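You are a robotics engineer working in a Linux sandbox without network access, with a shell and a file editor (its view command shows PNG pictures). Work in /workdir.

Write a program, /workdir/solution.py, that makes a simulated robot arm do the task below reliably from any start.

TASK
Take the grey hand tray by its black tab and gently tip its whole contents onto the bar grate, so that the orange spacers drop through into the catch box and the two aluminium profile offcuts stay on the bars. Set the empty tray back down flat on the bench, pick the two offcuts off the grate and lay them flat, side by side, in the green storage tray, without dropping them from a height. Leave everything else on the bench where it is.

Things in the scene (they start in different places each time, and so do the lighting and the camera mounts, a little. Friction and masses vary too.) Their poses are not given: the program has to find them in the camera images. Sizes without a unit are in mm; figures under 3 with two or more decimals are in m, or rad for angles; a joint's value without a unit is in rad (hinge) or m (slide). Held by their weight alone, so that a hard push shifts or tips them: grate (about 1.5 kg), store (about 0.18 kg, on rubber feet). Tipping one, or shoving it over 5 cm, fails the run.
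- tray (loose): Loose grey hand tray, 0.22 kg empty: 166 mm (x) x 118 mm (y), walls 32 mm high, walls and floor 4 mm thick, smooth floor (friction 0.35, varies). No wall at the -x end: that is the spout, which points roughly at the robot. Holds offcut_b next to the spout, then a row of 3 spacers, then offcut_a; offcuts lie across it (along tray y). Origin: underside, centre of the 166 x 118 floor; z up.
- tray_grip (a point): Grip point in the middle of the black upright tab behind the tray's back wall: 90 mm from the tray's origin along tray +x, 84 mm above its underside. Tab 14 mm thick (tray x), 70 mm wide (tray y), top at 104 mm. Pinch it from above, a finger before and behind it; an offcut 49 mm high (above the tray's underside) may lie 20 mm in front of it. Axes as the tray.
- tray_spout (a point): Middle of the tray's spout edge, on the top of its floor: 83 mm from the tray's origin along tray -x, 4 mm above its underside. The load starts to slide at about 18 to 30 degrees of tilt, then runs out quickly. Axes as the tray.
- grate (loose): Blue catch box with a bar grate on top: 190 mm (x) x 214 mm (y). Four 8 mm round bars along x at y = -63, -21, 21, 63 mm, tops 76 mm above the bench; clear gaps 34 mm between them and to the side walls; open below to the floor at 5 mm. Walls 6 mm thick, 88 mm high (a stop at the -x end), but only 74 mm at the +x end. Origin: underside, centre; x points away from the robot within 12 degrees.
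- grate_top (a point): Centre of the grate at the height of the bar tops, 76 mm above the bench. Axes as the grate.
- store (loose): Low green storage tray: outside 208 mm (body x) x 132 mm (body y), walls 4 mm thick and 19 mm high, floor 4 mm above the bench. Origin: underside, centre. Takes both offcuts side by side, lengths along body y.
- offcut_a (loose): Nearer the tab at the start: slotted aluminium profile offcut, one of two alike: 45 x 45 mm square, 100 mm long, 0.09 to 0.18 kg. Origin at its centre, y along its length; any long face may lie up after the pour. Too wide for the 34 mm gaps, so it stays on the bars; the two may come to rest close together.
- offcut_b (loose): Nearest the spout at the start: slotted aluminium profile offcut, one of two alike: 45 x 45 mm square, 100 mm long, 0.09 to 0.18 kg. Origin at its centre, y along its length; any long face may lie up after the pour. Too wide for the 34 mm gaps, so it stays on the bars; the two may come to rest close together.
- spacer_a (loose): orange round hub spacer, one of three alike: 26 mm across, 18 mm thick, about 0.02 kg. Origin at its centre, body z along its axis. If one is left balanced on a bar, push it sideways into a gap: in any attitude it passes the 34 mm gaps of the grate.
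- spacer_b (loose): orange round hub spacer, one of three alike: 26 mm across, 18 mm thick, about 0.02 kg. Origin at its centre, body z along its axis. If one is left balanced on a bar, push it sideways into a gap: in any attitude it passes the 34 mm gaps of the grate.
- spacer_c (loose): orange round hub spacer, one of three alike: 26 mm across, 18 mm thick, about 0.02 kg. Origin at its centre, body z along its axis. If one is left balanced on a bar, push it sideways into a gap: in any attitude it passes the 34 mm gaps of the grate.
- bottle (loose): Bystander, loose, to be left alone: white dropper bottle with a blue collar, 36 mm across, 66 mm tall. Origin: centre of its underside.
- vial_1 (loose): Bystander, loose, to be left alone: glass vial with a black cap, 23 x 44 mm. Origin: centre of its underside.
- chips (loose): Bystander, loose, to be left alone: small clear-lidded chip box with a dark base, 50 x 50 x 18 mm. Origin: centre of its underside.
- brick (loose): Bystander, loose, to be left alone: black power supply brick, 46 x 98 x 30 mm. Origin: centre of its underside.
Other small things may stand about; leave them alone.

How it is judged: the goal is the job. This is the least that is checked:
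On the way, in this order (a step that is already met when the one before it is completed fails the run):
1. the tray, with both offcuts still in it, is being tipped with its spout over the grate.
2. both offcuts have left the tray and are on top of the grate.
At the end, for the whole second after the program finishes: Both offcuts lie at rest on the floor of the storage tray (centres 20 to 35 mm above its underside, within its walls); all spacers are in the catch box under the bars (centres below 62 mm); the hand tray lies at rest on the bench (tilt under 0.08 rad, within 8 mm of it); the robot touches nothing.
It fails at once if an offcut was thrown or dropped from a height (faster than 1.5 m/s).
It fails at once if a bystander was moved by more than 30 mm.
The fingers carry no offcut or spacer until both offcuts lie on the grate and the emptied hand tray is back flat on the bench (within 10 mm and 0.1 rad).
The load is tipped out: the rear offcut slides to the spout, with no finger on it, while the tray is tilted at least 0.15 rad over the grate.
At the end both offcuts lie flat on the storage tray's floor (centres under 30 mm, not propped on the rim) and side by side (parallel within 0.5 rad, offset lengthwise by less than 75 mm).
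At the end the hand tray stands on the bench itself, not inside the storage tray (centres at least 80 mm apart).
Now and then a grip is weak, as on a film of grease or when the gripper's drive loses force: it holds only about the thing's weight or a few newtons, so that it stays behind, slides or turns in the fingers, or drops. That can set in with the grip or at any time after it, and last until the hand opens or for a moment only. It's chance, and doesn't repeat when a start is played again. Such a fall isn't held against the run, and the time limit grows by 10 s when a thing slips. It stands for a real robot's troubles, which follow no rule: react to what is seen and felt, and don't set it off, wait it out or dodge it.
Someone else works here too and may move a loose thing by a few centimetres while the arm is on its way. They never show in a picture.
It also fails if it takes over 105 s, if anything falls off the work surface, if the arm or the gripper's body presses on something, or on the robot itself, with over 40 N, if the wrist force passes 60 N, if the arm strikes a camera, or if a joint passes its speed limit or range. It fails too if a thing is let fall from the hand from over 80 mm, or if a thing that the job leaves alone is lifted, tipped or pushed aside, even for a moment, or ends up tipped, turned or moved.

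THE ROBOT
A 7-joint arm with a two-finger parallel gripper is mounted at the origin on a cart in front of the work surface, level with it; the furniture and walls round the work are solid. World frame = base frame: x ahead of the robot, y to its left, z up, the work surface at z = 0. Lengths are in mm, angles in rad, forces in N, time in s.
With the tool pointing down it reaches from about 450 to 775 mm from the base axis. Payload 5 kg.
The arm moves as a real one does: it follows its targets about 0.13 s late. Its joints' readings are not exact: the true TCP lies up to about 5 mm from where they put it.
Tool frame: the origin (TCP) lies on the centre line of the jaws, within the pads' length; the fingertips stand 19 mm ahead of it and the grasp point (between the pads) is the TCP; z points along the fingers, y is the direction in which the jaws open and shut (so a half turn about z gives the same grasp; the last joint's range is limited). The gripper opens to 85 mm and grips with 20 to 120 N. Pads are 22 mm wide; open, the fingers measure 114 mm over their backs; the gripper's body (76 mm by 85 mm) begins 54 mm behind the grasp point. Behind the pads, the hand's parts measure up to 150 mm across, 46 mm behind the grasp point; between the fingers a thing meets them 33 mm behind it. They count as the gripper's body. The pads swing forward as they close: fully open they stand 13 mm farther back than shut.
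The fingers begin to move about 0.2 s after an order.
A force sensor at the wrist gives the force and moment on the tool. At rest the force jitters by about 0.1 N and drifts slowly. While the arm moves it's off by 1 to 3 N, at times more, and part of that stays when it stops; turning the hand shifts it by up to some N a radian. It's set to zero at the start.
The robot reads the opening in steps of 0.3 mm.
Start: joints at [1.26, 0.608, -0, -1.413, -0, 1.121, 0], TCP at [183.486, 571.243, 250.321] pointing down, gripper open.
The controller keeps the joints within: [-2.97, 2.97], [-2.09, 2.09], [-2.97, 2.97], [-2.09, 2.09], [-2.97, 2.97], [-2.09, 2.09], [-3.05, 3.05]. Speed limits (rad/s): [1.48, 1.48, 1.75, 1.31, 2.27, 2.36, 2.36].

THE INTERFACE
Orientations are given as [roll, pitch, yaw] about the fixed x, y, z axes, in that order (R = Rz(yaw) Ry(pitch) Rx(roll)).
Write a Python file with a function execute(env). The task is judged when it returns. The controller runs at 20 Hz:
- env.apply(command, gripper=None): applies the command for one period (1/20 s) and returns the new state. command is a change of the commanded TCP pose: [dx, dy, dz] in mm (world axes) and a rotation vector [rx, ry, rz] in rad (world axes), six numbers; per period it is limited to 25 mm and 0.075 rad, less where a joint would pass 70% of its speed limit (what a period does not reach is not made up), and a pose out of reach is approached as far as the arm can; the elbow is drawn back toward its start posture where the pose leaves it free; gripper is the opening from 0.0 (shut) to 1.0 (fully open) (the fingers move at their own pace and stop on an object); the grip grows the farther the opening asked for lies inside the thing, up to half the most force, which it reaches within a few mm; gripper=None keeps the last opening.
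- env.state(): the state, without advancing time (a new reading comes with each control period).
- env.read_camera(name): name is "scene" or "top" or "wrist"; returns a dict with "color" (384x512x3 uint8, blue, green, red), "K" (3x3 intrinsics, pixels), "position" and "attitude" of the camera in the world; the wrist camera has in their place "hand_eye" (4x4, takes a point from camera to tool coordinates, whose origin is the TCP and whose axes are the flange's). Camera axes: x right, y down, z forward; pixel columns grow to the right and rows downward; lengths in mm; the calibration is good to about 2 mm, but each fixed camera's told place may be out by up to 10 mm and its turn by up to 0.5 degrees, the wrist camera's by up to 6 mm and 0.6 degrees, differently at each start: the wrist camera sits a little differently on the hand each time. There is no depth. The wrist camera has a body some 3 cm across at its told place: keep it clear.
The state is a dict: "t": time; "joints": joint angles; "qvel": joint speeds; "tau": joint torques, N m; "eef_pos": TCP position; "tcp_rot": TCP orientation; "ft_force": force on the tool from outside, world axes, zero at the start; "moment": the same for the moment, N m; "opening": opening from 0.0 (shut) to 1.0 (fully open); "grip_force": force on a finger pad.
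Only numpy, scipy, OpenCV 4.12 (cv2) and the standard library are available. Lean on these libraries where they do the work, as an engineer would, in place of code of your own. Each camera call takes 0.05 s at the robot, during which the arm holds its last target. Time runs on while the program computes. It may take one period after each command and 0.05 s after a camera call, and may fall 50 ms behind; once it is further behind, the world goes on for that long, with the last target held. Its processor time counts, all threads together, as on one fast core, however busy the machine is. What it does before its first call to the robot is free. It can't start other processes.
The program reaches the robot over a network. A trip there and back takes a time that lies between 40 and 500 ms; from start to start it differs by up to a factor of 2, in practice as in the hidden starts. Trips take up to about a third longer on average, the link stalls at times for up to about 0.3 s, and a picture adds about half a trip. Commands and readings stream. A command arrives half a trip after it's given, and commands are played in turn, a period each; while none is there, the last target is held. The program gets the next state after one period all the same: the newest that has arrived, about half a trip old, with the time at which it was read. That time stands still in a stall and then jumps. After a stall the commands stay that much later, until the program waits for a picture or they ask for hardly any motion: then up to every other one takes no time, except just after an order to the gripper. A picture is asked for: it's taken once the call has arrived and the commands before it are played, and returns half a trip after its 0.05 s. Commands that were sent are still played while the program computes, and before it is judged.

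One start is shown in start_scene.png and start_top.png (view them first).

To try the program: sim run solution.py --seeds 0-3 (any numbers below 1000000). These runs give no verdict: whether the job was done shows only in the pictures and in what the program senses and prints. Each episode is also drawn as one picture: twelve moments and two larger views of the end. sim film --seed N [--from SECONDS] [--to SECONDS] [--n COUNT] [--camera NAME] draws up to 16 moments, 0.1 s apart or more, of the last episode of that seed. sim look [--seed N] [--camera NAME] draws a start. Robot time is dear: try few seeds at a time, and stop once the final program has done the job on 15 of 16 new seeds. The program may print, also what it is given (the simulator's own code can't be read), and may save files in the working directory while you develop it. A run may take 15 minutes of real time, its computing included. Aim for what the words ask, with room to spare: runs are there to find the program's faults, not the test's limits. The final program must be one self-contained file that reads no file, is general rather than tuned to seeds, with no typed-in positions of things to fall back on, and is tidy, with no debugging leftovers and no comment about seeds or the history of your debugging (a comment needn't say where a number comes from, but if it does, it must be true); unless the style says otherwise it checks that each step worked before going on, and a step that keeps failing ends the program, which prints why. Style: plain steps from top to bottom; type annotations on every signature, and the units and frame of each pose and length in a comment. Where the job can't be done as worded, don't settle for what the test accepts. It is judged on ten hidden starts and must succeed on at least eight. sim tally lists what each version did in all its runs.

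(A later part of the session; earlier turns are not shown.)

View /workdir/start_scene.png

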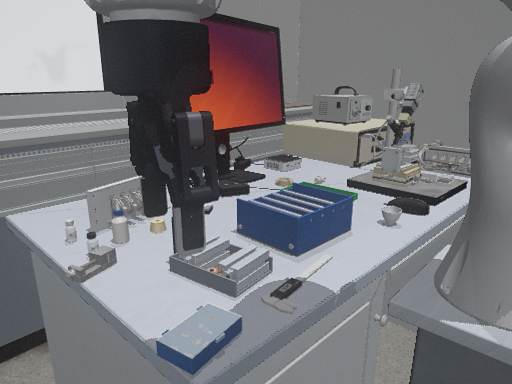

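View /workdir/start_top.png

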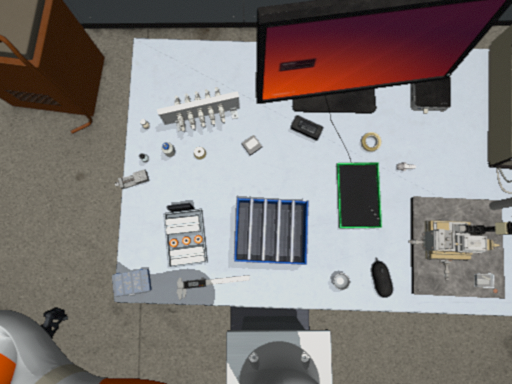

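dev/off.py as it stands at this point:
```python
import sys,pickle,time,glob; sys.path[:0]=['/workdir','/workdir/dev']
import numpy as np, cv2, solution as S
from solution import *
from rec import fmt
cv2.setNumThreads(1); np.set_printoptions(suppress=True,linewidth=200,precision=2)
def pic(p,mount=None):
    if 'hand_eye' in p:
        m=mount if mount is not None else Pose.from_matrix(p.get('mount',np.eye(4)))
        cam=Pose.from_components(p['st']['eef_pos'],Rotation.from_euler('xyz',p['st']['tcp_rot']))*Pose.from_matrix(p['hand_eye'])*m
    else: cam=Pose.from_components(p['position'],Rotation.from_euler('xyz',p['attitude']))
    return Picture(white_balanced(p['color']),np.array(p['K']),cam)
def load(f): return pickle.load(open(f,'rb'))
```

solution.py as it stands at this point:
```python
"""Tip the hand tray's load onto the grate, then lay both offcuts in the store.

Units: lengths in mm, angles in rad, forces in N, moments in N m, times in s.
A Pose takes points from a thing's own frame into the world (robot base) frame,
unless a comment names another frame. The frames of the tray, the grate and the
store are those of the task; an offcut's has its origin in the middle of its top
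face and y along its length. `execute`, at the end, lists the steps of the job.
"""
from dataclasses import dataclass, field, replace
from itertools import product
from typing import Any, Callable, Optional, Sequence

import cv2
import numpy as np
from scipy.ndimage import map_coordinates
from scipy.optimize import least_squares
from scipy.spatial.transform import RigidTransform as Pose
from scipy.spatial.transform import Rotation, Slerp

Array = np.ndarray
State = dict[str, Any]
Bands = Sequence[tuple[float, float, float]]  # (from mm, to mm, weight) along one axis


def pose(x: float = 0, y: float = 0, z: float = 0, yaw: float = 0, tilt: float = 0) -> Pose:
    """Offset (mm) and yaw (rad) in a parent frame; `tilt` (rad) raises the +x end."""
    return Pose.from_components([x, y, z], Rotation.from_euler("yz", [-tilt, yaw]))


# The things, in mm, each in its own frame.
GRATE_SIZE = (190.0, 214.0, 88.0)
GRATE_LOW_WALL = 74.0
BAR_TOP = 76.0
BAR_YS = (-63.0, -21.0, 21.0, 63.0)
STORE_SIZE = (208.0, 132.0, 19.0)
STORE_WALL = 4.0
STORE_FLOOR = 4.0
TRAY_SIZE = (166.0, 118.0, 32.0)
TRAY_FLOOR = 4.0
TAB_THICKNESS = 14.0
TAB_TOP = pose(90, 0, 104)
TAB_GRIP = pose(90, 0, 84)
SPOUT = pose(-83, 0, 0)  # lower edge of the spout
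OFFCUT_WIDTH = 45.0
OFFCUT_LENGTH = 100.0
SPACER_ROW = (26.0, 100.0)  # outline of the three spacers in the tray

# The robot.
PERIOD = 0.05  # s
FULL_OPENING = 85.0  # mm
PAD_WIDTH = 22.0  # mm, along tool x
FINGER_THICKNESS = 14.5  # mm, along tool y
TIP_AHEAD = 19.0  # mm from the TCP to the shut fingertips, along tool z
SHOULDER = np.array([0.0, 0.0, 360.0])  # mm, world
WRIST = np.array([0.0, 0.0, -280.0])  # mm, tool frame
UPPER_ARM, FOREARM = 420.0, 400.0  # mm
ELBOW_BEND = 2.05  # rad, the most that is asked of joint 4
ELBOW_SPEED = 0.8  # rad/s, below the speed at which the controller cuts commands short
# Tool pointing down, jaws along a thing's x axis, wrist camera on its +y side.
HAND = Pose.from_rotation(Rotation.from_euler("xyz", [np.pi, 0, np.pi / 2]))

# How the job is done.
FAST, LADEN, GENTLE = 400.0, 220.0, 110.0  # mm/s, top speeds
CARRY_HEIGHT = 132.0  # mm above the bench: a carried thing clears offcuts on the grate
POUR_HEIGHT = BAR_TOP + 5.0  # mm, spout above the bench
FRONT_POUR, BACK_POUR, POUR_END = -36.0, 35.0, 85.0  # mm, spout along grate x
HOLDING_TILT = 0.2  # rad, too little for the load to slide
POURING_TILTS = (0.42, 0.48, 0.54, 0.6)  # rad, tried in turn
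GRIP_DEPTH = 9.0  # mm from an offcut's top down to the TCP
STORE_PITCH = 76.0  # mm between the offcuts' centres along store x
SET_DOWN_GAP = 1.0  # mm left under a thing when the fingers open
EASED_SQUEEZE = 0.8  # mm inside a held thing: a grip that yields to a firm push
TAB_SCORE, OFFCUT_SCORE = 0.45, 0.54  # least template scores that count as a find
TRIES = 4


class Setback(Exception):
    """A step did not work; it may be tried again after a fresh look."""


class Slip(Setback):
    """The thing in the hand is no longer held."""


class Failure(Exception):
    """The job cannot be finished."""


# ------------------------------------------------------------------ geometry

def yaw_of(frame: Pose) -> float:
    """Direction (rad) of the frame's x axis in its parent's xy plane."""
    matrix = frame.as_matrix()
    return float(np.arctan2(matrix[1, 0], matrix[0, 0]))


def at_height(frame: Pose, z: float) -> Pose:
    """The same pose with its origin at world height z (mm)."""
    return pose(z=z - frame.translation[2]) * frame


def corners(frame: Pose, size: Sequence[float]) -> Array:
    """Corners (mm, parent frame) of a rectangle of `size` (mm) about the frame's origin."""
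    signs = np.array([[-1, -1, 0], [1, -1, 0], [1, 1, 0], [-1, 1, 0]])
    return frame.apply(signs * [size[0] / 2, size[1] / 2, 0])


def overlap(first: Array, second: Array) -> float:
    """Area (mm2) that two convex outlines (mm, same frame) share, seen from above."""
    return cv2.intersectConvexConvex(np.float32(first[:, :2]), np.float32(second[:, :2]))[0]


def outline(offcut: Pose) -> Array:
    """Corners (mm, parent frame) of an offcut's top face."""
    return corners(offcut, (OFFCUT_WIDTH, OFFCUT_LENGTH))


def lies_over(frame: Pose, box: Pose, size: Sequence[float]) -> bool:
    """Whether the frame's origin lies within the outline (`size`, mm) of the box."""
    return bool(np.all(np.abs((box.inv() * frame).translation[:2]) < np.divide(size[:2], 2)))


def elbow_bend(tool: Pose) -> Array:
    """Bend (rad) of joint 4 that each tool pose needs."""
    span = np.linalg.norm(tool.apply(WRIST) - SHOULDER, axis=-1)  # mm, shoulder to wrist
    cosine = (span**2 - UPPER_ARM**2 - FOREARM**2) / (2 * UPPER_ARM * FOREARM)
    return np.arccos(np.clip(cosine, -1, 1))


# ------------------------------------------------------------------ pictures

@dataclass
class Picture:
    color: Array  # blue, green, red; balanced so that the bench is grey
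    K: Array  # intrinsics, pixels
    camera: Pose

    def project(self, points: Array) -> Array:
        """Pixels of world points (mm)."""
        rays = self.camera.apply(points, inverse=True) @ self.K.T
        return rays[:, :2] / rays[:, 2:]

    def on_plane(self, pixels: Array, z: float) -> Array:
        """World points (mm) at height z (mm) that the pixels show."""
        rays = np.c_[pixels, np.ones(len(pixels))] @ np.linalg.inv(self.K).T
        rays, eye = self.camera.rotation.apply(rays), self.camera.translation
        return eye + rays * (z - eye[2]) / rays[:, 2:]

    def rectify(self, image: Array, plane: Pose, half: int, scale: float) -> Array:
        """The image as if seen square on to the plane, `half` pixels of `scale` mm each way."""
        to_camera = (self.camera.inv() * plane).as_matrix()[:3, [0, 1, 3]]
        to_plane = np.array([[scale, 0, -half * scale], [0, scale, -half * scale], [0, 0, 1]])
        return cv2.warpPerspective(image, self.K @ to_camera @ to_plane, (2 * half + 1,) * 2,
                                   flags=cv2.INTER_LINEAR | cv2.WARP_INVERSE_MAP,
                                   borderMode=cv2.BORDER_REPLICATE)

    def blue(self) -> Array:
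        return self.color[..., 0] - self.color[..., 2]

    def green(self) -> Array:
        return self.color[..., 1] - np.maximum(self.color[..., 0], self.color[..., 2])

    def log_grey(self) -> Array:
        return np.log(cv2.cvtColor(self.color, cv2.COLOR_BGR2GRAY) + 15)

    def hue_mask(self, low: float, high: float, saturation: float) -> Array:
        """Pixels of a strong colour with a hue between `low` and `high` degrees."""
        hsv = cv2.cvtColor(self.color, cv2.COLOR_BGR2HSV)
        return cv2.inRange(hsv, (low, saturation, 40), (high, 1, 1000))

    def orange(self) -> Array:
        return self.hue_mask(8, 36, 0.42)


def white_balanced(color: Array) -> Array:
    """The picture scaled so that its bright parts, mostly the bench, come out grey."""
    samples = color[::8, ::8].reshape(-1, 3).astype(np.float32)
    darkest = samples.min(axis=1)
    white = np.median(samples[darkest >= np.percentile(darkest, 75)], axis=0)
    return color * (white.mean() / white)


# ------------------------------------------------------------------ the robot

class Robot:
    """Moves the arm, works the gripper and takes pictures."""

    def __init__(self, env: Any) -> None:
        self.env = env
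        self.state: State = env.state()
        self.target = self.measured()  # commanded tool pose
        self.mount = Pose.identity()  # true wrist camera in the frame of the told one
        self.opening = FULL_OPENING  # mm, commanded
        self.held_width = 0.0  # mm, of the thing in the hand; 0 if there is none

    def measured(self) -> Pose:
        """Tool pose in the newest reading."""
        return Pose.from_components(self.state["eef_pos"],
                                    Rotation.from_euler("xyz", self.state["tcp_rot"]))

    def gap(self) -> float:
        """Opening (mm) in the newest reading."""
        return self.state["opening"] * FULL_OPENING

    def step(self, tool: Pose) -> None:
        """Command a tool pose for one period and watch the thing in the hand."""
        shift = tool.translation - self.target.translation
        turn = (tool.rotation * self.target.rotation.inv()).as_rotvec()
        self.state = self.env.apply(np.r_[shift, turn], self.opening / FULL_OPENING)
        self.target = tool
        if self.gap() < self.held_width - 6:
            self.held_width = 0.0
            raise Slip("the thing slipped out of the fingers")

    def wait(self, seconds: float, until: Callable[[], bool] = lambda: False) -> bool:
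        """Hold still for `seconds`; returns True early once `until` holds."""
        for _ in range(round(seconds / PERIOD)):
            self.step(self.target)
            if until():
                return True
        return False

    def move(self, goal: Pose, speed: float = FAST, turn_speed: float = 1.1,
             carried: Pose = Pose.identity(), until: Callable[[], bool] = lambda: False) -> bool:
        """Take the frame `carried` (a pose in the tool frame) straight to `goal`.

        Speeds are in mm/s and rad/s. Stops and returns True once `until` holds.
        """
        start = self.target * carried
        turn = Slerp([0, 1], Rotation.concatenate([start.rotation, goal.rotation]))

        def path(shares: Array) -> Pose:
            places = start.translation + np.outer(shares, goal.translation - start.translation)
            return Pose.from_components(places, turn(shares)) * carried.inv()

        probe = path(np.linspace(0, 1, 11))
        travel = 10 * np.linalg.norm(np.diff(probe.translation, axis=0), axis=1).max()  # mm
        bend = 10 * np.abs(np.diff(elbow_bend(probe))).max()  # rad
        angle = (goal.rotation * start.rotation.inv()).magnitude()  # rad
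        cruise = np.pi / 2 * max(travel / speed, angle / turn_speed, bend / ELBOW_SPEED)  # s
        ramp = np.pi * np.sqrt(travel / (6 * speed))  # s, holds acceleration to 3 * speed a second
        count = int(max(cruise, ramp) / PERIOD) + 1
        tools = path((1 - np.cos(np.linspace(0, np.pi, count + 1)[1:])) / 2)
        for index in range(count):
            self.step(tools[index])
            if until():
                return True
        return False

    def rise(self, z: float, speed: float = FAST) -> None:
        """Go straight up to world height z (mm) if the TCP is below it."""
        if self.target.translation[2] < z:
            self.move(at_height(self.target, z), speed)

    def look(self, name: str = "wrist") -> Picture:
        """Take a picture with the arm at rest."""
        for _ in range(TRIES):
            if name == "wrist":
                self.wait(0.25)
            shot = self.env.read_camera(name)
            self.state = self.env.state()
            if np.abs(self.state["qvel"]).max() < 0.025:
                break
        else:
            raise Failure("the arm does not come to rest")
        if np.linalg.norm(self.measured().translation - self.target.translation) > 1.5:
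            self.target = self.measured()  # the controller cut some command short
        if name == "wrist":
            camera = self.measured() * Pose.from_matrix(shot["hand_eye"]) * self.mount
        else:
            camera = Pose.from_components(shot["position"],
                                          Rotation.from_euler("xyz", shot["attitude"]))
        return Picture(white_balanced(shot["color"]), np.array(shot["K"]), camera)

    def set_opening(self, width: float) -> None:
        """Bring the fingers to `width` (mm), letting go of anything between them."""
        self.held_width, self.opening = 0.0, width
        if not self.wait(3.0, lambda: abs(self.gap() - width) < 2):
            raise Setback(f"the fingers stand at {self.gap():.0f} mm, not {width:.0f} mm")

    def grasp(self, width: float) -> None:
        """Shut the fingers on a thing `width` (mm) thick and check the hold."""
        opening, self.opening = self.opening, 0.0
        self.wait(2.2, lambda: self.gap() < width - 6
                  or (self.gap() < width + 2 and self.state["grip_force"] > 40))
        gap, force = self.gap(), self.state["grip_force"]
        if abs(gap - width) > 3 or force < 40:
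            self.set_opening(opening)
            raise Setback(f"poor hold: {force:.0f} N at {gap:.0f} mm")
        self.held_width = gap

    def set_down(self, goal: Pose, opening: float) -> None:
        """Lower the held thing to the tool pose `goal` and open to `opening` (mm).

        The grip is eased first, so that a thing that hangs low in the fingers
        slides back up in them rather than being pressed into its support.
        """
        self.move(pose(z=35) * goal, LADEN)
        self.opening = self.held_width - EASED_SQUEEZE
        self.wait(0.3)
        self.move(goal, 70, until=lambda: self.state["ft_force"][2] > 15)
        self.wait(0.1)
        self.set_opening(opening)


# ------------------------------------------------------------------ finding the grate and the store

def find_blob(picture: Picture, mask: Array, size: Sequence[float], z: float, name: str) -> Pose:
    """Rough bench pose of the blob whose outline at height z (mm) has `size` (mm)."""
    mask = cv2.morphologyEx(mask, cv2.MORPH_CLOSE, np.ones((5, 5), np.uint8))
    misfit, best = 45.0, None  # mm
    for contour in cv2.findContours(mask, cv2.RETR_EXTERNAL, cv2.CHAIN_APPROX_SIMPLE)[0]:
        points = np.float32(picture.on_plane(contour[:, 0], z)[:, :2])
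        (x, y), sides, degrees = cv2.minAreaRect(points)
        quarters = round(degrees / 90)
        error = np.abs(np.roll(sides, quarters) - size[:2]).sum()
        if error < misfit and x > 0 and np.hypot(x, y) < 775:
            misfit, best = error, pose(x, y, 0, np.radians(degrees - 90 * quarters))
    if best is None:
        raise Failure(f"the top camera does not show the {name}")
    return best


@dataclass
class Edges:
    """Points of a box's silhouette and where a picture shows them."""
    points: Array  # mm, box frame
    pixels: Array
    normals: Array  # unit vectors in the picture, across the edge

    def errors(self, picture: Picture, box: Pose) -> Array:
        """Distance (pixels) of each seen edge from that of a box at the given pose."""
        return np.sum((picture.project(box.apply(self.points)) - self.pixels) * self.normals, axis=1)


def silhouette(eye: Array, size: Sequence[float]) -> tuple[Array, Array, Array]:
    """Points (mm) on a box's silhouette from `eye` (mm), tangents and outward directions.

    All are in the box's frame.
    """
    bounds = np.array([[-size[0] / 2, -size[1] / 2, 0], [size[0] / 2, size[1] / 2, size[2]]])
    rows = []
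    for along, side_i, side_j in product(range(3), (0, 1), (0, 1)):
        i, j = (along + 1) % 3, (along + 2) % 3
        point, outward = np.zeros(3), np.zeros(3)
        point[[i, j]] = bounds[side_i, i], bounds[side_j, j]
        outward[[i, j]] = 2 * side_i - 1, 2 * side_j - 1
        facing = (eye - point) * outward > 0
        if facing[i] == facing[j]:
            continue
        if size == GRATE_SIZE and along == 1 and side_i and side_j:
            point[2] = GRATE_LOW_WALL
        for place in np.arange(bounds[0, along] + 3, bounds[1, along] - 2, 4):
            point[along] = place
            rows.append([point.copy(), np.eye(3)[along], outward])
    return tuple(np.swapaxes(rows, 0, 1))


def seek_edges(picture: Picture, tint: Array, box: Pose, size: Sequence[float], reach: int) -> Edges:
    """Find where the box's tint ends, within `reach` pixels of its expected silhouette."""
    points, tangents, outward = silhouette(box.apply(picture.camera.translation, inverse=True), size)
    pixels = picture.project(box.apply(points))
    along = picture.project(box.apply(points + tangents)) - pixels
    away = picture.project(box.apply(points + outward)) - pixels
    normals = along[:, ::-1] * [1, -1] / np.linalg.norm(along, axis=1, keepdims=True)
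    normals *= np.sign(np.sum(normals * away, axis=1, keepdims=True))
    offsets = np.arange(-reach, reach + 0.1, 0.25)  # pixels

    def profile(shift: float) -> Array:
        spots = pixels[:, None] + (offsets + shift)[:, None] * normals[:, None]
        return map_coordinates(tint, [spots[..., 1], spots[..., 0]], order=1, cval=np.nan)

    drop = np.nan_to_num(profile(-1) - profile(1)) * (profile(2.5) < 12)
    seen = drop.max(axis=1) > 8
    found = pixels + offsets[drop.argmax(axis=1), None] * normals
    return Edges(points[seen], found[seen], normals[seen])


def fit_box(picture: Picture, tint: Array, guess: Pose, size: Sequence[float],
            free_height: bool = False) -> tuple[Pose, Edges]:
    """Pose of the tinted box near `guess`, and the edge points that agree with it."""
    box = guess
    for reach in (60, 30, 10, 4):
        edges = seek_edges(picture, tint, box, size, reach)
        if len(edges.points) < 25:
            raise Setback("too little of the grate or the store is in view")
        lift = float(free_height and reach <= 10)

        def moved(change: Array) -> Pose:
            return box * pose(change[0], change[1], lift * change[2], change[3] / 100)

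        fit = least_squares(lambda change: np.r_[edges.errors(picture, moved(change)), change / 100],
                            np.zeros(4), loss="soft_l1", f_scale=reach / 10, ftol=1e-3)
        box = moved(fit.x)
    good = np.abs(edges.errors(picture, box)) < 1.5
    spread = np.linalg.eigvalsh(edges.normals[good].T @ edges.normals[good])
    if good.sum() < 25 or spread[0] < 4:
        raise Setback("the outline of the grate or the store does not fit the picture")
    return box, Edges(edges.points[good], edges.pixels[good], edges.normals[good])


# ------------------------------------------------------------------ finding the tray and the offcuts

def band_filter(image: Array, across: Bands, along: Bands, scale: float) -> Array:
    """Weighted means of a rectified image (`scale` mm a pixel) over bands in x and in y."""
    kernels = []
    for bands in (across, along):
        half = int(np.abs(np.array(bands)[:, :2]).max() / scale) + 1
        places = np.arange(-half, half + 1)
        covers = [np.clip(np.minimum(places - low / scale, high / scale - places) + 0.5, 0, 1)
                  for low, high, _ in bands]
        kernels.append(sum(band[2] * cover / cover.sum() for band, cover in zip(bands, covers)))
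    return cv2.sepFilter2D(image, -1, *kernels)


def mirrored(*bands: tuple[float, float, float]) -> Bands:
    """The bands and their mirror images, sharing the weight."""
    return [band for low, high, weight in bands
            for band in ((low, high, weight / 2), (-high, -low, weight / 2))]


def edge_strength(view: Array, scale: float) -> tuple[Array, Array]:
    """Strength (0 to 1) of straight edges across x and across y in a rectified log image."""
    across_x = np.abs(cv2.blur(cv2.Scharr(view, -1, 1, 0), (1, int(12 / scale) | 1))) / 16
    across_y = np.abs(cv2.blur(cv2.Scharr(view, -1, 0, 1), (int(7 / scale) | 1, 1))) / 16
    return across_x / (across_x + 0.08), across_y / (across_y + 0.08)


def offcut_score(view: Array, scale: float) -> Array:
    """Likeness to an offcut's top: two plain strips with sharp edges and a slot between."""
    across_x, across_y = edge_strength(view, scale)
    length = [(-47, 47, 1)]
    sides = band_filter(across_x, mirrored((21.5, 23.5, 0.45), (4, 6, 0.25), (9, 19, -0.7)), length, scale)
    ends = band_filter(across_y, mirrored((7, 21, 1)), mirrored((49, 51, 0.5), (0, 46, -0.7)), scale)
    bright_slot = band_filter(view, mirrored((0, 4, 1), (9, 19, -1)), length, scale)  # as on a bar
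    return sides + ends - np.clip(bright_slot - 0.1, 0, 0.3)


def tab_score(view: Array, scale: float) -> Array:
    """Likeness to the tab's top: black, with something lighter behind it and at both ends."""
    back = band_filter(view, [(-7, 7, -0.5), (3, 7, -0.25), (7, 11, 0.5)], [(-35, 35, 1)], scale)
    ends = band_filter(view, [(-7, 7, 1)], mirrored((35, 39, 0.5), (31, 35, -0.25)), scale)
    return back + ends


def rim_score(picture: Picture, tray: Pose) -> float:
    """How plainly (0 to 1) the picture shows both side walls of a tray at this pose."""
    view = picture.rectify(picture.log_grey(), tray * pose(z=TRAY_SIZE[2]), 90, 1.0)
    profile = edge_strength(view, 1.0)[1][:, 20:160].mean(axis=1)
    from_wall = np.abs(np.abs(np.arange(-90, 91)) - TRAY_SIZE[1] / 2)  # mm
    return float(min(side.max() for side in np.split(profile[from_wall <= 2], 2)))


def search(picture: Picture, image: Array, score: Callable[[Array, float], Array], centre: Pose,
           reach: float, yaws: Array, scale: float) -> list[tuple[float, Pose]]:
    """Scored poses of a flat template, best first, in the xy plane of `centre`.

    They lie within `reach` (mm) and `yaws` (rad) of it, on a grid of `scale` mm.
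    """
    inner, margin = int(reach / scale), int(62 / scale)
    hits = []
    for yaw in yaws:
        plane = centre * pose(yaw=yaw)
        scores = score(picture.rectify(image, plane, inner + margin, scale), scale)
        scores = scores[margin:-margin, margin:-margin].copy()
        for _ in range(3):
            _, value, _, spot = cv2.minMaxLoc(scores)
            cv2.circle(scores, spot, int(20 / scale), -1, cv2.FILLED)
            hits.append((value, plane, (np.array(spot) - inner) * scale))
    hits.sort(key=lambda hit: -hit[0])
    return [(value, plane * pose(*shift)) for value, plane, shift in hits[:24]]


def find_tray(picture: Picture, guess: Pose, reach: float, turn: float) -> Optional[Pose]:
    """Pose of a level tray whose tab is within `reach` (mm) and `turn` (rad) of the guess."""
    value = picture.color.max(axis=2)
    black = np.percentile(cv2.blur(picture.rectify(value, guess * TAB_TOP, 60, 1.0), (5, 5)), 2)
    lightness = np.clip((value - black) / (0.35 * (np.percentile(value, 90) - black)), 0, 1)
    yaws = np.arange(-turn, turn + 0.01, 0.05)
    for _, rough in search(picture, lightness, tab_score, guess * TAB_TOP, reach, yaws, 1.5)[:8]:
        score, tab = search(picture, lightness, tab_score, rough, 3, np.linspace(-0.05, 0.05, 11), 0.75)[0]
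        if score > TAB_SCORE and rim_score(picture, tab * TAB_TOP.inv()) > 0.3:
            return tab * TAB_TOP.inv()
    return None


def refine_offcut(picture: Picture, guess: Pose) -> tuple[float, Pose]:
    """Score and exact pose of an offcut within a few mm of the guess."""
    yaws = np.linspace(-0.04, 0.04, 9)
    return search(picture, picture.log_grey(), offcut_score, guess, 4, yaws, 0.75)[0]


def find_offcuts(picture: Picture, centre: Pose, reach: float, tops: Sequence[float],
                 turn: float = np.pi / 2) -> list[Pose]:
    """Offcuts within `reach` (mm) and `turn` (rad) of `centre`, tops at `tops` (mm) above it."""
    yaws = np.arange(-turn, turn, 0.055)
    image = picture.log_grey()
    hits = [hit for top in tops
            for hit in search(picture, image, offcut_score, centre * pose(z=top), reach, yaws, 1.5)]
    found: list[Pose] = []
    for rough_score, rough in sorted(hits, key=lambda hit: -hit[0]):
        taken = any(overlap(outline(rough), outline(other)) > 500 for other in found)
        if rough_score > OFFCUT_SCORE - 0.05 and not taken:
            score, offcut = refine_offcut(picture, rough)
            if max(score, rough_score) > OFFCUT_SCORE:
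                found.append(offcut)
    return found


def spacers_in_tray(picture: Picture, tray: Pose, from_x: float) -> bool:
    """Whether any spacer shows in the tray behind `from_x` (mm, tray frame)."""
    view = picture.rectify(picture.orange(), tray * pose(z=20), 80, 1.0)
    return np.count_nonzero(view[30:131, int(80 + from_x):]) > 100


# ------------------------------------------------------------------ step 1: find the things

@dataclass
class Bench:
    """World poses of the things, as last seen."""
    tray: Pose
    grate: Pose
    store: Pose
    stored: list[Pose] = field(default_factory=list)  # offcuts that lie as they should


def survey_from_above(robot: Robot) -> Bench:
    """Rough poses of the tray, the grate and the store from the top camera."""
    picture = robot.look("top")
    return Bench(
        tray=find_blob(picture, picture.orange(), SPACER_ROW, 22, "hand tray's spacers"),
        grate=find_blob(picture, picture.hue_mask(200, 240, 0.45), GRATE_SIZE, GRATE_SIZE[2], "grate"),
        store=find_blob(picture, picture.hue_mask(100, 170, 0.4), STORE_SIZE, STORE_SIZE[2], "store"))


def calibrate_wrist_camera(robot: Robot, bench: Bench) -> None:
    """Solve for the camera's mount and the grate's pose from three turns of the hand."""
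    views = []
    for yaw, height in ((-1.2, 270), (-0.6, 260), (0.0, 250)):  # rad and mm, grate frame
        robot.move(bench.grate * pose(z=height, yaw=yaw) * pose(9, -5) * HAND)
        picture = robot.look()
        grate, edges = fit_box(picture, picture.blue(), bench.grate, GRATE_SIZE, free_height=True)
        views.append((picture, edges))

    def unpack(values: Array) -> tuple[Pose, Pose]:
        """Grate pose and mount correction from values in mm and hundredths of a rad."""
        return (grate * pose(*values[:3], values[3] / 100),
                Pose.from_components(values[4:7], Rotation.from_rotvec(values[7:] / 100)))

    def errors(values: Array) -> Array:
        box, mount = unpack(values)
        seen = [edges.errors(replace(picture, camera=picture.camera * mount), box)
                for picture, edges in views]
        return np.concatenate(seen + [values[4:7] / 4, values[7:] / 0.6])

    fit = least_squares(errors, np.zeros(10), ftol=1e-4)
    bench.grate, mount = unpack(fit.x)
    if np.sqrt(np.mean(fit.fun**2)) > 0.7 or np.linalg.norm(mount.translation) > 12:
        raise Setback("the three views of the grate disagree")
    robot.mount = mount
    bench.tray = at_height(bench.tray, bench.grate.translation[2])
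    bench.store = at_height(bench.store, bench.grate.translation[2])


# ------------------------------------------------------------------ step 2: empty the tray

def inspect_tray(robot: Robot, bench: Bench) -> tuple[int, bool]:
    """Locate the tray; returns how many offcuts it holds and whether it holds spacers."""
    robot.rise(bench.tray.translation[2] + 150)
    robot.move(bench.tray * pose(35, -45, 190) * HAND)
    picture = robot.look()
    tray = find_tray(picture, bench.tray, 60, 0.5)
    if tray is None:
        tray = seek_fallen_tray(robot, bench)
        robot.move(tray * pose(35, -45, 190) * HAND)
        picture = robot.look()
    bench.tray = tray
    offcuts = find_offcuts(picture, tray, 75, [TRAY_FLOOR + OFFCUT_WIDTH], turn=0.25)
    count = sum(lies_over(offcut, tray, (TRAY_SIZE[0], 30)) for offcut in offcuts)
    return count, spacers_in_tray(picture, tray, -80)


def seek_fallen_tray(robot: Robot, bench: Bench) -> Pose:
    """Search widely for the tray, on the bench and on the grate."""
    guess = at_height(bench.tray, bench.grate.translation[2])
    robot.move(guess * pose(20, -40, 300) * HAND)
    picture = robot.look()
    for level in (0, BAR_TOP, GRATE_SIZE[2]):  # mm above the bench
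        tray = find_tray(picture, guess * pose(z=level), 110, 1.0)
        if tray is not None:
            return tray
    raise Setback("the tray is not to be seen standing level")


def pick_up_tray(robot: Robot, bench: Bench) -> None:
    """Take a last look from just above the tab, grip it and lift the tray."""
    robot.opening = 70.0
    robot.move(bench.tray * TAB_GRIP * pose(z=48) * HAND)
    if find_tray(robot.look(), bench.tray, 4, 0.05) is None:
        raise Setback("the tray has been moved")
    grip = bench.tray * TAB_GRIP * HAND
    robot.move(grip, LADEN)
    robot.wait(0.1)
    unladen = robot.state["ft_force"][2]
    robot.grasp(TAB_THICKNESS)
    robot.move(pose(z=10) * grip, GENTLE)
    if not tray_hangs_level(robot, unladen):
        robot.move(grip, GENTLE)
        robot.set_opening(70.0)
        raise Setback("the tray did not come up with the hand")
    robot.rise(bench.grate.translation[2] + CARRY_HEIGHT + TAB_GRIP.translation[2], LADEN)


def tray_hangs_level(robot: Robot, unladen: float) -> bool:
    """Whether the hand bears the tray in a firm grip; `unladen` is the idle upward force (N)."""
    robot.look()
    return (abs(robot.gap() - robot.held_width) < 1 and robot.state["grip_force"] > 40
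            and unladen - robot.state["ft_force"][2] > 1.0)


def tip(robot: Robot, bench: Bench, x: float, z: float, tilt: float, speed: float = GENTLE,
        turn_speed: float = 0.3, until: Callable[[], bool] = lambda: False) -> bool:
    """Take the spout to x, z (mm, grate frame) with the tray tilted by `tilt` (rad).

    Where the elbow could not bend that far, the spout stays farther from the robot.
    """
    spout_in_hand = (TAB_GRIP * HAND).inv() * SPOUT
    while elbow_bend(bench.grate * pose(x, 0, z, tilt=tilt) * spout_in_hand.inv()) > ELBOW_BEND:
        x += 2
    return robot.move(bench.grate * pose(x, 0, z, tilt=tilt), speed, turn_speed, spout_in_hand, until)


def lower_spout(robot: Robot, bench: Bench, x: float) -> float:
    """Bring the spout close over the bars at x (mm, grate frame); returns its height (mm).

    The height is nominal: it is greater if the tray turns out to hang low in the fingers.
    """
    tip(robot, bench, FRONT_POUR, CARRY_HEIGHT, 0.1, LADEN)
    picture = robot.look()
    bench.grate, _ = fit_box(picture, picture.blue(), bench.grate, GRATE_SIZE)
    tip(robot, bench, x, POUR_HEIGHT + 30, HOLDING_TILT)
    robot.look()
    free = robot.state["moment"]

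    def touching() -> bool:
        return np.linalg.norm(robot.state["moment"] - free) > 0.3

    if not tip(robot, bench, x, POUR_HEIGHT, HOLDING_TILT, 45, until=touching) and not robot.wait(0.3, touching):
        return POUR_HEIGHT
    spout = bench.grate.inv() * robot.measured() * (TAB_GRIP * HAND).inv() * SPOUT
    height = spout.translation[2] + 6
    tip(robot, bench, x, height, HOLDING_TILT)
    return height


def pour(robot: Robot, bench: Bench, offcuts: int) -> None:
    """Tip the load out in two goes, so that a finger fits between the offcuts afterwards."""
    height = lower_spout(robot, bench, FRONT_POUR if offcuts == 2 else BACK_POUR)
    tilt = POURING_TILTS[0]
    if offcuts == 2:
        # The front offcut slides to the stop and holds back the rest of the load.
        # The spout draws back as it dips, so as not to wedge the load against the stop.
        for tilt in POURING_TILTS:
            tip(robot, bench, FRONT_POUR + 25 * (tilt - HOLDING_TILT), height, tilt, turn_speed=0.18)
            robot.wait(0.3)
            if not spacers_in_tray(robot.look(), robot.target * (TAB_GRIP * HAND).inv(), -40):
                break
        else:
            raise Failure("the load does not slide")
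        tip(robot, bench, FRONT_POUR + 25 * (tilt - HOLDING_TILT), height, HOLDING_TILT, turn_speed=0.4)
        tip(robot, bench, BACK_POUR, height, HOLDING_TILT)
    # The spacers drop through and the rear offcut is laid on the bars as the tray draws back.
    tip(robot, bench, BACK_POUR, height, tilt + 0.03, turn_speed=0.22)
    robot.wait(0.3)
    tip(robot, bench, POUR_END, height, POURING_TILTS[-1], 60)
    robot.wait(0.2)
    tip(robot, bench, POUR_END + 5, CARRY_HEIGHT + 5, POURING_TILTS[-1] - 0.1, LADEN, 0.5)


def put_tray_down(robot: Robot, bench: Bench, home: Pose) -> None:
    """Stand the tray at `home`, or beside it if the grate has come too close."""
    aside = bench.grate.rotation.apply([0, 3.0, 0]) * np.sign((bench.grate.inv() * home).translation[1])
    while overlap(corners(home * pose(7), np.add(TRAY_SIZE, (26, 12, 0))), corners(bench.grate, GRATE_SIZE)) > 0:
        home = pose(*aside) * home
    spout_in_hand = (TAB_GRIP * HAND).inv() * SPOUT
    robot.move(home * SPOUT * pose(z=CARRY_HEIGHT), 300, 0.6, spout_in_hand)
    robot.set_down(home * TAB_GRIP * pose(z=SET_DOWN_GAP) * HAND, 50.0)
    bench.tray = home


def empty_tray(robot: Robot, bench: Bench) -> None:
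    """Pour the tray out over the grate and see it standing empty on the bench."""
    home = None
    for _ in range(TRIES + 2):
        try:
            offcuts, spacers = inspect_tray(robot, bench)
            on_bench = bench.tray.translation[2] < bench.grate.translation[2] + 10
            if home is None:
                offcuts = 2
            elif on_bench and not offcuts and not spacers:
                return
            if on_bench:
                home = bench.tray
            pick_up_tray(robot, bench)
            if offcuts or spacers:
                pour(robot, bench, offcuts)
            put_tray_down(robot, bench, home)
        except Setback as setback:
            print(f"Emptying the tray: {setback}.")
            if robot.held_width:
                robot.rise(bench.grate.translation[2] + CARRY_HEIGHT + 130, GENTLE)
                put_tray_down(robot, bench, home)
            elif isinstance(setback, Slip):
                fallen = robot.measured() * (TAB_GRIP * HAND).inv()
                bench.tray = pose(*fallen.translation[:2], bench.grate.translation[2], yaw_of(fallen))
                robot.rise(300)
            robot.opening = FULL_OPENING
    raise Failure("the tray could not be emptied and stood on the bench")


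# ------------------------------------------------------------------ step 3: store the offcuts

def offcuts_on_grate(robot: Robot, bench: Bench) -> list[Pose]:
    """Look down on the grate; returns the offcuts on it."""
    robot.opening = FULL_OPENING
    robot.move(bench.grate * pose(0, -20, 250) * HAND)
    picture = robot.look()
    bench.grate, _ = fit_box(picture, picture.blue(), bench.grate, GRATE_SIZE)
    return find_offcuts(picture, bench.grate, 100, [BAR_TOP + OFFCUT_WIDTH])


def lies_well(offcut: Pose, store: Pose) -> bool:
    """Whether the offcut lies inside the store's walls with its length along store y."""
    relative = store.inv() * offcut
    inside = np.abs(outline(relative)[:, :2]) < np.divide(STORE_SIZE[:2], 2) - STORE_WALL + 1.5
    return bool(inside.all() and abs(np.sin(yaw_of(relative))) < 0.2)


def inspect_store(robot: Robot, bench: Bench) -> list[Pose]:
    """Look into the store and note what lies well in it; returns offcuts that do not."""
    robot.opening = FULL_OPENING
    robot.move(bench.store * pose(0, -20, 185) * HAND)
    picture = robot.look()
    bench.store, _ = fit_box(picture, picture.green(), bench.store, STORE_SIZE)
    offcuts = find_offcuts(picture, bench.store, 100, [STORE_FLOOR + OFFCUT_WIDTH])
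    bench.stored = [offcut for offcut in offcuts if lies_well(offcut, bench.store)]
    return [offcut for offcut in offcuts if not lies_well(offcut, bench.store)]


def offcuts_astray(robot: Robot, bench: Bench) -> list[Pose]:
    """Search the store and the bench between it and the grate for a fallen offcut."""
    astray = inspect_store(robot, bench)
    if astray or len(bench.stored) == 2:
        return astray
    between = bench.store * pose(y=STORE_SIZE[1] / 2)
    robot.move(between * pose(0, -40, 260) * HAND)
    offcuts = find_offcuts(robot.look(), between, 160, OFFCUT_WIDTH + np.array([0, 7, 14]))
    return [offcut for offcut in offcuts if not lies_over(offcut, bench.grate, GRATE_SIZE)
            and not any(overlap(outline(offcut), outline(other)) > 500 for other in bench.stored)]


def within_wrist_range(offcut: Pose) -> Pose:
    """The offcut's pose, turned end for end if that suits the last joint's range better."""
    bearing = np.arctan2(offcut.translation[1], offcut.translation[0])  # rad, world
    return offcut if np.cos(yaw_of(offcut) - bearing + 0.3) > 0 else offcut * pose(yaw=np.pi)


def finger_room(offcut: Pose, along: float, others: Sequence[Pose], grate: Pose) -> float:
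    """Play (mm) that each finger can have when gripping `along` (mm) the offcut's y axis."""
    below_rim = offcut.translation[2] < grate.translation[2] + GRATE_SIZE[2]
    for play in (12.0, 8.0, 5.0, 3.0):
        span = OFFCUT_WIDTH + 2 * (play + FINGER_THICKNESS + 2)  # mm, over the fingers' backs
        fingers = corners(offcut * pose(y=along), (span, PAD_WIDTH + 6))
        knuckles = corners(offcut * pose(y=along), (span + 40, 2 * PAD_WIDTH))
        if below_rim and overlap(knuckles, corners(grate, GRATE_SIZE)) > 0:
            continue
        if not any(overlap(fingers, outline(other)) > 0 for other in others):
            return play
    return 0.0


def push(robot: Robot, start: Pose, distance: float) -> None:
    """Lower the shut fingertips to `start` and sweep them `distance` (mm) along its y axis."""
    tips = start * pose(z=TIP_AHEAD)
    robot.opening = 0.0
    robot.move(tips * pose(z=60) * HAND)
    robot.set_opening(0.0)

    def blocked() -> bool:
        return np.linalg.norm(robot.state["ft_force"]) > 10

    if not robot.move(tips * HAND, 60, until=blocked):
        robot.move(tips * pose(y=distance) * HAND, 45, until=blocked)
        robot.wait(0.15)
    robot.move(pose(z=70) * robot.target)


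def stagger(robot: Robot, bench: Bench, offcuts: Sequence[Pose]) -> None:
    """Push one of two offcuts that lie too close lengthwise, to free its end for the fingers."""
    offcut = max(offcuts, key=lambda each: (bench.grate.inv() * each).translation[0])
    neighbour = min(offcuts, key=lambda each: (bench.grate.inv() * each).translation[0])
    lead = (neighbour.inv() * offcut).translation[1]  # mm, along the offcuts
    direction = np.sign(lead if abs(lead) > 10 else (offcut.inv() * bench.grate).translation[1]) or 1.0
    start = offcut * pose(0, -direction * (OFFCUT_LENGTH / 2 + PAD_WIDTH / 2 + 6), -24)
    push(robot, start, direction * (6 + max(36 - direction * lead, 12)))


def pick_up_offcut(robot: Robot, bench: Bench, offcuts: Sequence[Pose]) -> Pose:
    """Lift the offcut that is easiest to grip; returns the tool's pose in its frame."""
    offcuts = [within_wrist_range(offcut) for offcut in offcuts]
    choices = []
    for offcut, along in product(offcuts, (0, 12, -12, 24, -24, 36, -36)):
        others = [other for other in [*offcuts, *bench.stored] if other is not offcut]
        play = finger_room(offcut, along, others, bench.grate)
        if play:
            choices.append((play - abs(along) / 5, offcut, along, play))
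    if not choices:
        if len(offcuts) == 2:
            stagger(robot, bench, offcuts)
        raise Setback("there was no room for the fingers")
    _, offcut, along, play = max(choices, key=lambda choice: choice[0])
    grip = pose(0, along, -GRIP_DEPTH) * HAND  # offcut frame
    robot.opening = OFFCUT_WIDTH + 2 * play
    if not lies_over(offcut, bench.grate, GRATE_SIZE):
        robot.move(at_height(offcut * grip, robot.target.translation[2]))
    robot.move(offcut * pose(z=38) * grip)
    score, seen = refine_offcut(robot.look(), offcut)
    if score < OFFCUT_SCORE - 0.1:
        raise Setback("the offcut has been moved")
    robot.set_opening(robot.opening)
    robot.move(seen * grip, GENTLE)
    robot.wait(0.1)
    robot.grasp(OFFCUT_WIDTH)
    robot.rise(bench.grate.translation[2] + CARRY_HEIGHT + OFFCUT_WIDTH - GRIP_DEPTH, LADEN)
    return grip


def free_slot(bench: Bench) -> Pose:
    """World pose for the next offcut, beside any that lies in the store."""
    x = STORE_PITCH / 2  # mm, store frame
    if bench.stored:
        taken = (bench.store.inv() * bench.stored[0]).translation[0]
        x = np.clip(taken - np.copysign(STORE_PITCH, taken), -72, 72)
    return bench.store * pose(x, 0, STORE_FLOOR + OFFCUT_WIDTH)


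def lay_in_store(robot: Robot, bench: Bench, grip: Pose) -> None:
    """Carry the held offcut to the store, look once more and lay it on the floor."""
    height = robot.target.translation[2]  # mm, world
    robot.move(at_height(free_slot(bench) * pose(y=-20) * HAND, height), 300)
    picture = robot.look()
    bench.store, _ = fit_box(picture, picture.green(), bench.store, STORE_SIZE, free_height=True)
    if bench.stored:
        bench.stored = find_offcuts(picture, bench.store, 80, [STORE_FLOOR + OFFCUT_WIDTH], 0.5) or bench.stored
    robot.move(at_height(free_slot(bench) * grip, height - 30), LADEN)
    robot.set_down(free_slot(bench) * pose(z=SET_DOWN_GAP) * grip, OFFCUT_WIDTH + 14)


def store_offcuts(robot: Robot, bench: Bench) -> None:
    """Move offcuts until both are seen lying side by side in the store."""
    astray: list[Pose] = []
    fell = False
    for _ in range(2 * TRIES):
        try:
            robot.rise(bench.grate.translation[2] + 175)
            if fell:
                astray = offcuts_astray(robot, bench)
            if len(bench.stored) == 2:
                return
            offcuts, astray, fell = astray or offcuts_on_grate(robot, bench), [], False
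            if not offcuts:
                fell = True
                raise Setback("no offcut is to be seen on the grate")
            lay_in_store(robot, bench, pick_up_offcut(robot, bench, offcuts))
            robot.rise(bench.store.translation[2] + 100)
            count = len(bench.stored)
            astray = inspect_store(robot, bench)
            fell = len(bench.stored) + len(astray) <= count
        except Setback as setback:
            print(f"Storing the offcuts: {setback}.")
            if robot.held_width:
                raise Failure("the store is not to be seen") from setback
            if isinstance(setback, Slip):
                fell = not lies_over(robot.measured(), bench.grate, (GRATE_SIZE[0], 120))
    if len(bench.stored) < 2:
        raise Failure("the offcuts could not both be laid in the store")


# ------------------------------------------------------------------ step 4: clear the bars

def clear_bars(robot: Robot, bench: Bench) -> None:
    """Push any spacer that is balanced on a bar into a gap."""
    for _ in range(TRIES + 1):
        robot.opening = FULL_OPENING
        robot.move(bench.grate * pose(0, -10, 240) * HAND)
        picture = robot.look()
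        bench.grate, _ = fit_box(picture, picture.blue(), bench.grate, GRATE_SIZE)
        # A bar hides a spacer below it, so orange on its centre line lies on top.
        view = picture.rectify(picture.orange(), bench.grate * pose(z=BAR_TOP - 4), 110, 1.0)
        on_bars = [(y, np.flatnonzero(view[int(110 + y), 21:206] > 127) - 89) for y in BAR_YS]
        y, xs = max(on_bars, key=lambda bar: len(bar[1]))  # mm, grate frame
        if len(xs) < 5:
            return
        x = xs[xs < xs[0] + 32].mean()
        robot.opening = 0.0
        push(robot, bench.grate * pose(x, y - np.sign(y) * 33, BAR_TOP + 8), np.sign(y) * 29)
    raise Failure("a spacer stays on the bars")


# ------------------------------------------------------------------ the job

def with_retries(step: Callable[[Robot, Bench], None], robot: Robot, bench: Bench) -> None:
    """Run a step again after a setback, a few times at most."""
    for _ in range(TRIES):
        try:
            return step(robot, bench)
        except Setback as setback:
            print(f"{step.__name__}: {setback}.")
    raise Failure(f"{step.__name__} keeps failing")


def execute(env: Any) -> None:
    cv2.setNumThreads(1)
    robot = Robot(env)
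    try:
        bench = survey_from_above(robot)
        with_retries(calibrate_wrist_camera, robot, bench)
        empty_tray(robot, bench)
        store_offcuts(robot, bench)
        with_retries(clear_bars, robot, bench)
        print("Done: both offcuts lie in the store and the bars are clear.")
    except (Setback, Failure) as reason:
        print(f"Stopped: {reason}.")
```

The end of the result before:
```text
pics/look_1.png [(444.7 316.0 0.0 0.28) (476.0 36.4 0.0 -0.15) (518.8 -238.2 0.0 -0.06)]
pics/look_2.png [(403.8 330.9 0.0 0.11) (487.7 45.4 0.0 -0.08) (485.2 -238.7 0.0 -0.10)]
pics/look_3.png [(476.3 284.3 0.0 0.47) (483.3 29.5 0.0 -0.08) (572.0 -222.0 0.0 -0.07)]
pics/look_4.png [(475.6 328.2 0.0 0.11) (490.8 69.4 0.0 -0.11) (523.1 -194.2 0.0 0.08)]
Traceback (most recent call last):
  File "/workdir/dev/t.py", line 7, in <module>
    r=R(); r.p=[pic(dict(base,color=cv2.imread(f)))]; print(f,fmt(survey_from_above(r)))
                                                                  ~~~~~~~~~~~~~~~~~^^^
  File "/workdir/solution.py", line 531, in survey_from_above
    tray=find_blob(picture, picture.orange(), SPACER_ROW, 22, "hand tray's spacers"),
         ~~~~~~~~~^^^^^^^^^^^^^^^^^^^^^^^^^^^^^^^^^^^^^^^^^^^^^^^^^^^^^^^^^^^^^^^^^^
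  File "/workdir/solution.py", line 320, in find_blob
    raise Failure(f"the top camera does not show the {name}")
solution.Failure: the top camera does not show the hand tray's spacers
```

```bash
cd /workdir; wc -l solution.py; cat > dev/t2.py <<'E'
from off import *
base=load(glob.glob('data/cap_0*')[0])['top']; rows=[]
for f in sorted(glob.glob('pics/look*'))+['start_top.png']:
    p=pic(dict(base,color=cv2.imread(f))); c=p.color[195:285,140:230]
    hsv=cv2.cvtColor(c,cv2.COLOR_BGR2HSV); m=(c[...,2]-c[...,0])>60
    print(f,m.sum(),np.percentile(hsv[m],[10,50,90],axis=0).T.ravel())
    rows.append(np.vstack([np.clip(c,0,255),np.dstack([p.orange()[195:285,140:230]]*3)]))
cv2.imwrite('dev/o.png',cv2.resize(np.hstack(rows).astype(np.uint8),None,fx=2.4,fy=2.4,interpolation=0))
E
python3 dev/t2.py
```

View /workdir/dev/o.png

```text
933 solution.py
pics/look_1.png 133 [ 23.62  28.43  31.52   0.41   0.59   0.75 159.11 204.65 218.7 ]
pics/look_2.png 133 [ 25.32  28.62  31.4    0.38   0.54   0.7  156.72 210.07 224.53]
pics/look_3.png 133 [ 26.82  31.42  33.72   0.37   0.51   0.63 154.47 207.79 219.95]
pics/look_4.png 143 [ 27.17  30.27  32.83   0.44   0.63   0.76 152.94 203.72 217.77]
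pics/look_5.png 118 [ 31.69  36.13  39.14   0.36   0.52   0.68 153.29 199.37 214.63]
pics/look_6.png 148 [ 26.28  31.96  34.41   0.41   0.57   0.74 160.8  227.   235.  ]
pics/look_7.png 148 [ 16.33  19.93  22.59   0.41   0.57   0.69 185.14 228.96 240.28]
pics/look_8.png 157 [ 17.86  21.29  23.57   0.47   0.64   0.84 128.2  201.32 240.38]
start_top.png 146 [ 22.36  26.99  29.82   0.4    0.57   0.72 167.8  226.51 238.98]
```

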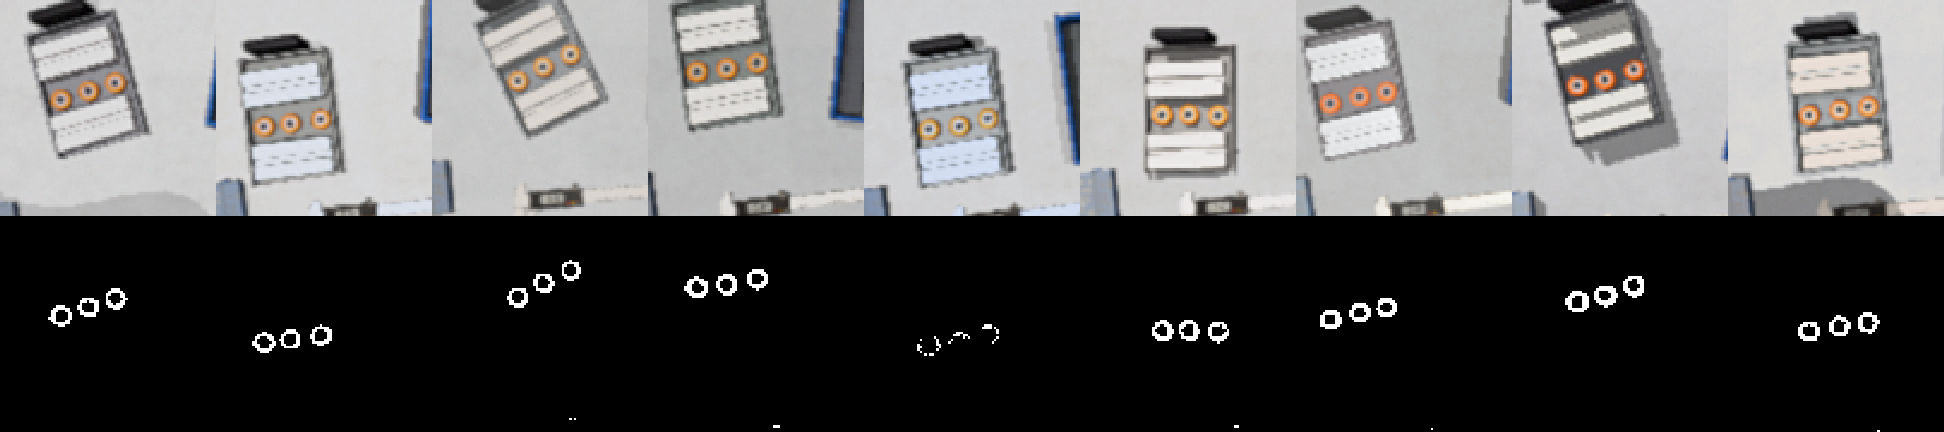

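```bash
cd /workdir; sed -i 's/self.hue_mask(8, 36, 0.42)/self.hue_mask(5, 50, 0.38)/; s/np.ones((5, 5), np.uint8))/np.ones((7, 7), np.uint8))/' solution.py; python3 dev/t.py
```

```text
pics/look_1.png [(444.3 315.9 0.0 0.28) (476.0 36.4 0.0 -0.15) (518.8 -238.2 0.0 -0.06)]
pics/look_2.png [(403.6 330.8 0.0 0.11) (487.7 45.4 0.0 -0.08) (485.2 -238.7 0.0 -0.10)]
pics/look_3.png [(476.3 284.3 0.0 0.47) (483.3 29.5 0.0 -0.08) (572.0 -222.0 0.0 -0.07)]
pics/look_4.png [(475.6 328.2 0.0 0.11) (490.8 69.4 0.0 -0.11) (523.1 -194.2 0.0 0.08)]
pics/look_5.png [(400.2 307.0 0.0 0.18) (456.6 57.8 0.0 0.13) (556.7 -233.8 0.0 -0.01)]
pics/look_6.png [(413.7 285.5 0.0 -0.05) (495.4 4.0 0.0 0.09) (541.4 -226.1 0.0 0.08)]
pics/look_7.png [(437.5 350.0 0.0 0.19) (504.6 34.8 0.0 -0.12) (537.6 -231.9 0.0 0.10)]
pics/look_8.png [(461.4 308.1 0.0 0.26) (426.7 24.6 0.0 -0.21) (466.0 -217.2 0.0 -0.10)]
start_top.png [(419.1 285.7 0.0 0.15) (445.3 18.5 0.0 -0.06) (558.0 -266.4 0.0 0.00)]
data/e1_400149.pkl [(447.6 286.2 0.0 0.32) (482.6 55.1 0.0 0.19) (510.4 -223.3 0.0 -0.02)] [ 4.25 -3.71 -1.14] 0.5070075979999997
Traceback (most recent call last):
  File "/workdir/dev/t.py", line 15, in <module>
    tr=find_tray(p,b.tray,60,.5); print(' ',t,fmt(tr),tr and rim_score(p,tr),tr and fmt([refine_offcut(p,o) for o in find_offcuts(p,tr,75,[49],.25)]),tr and spacers_in_tray(p,tr,-80),time.process_time()-t0)
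                                                      ^^^^^^^^^^^^^^^^^^^^^^
  File "scipy/spatial/transform/_rigid_transform.pyx", line 1360, in scipy.spatial.transform._rigid_transform.RigidTransform.__len__
TypeError: Single transform has no len().
```

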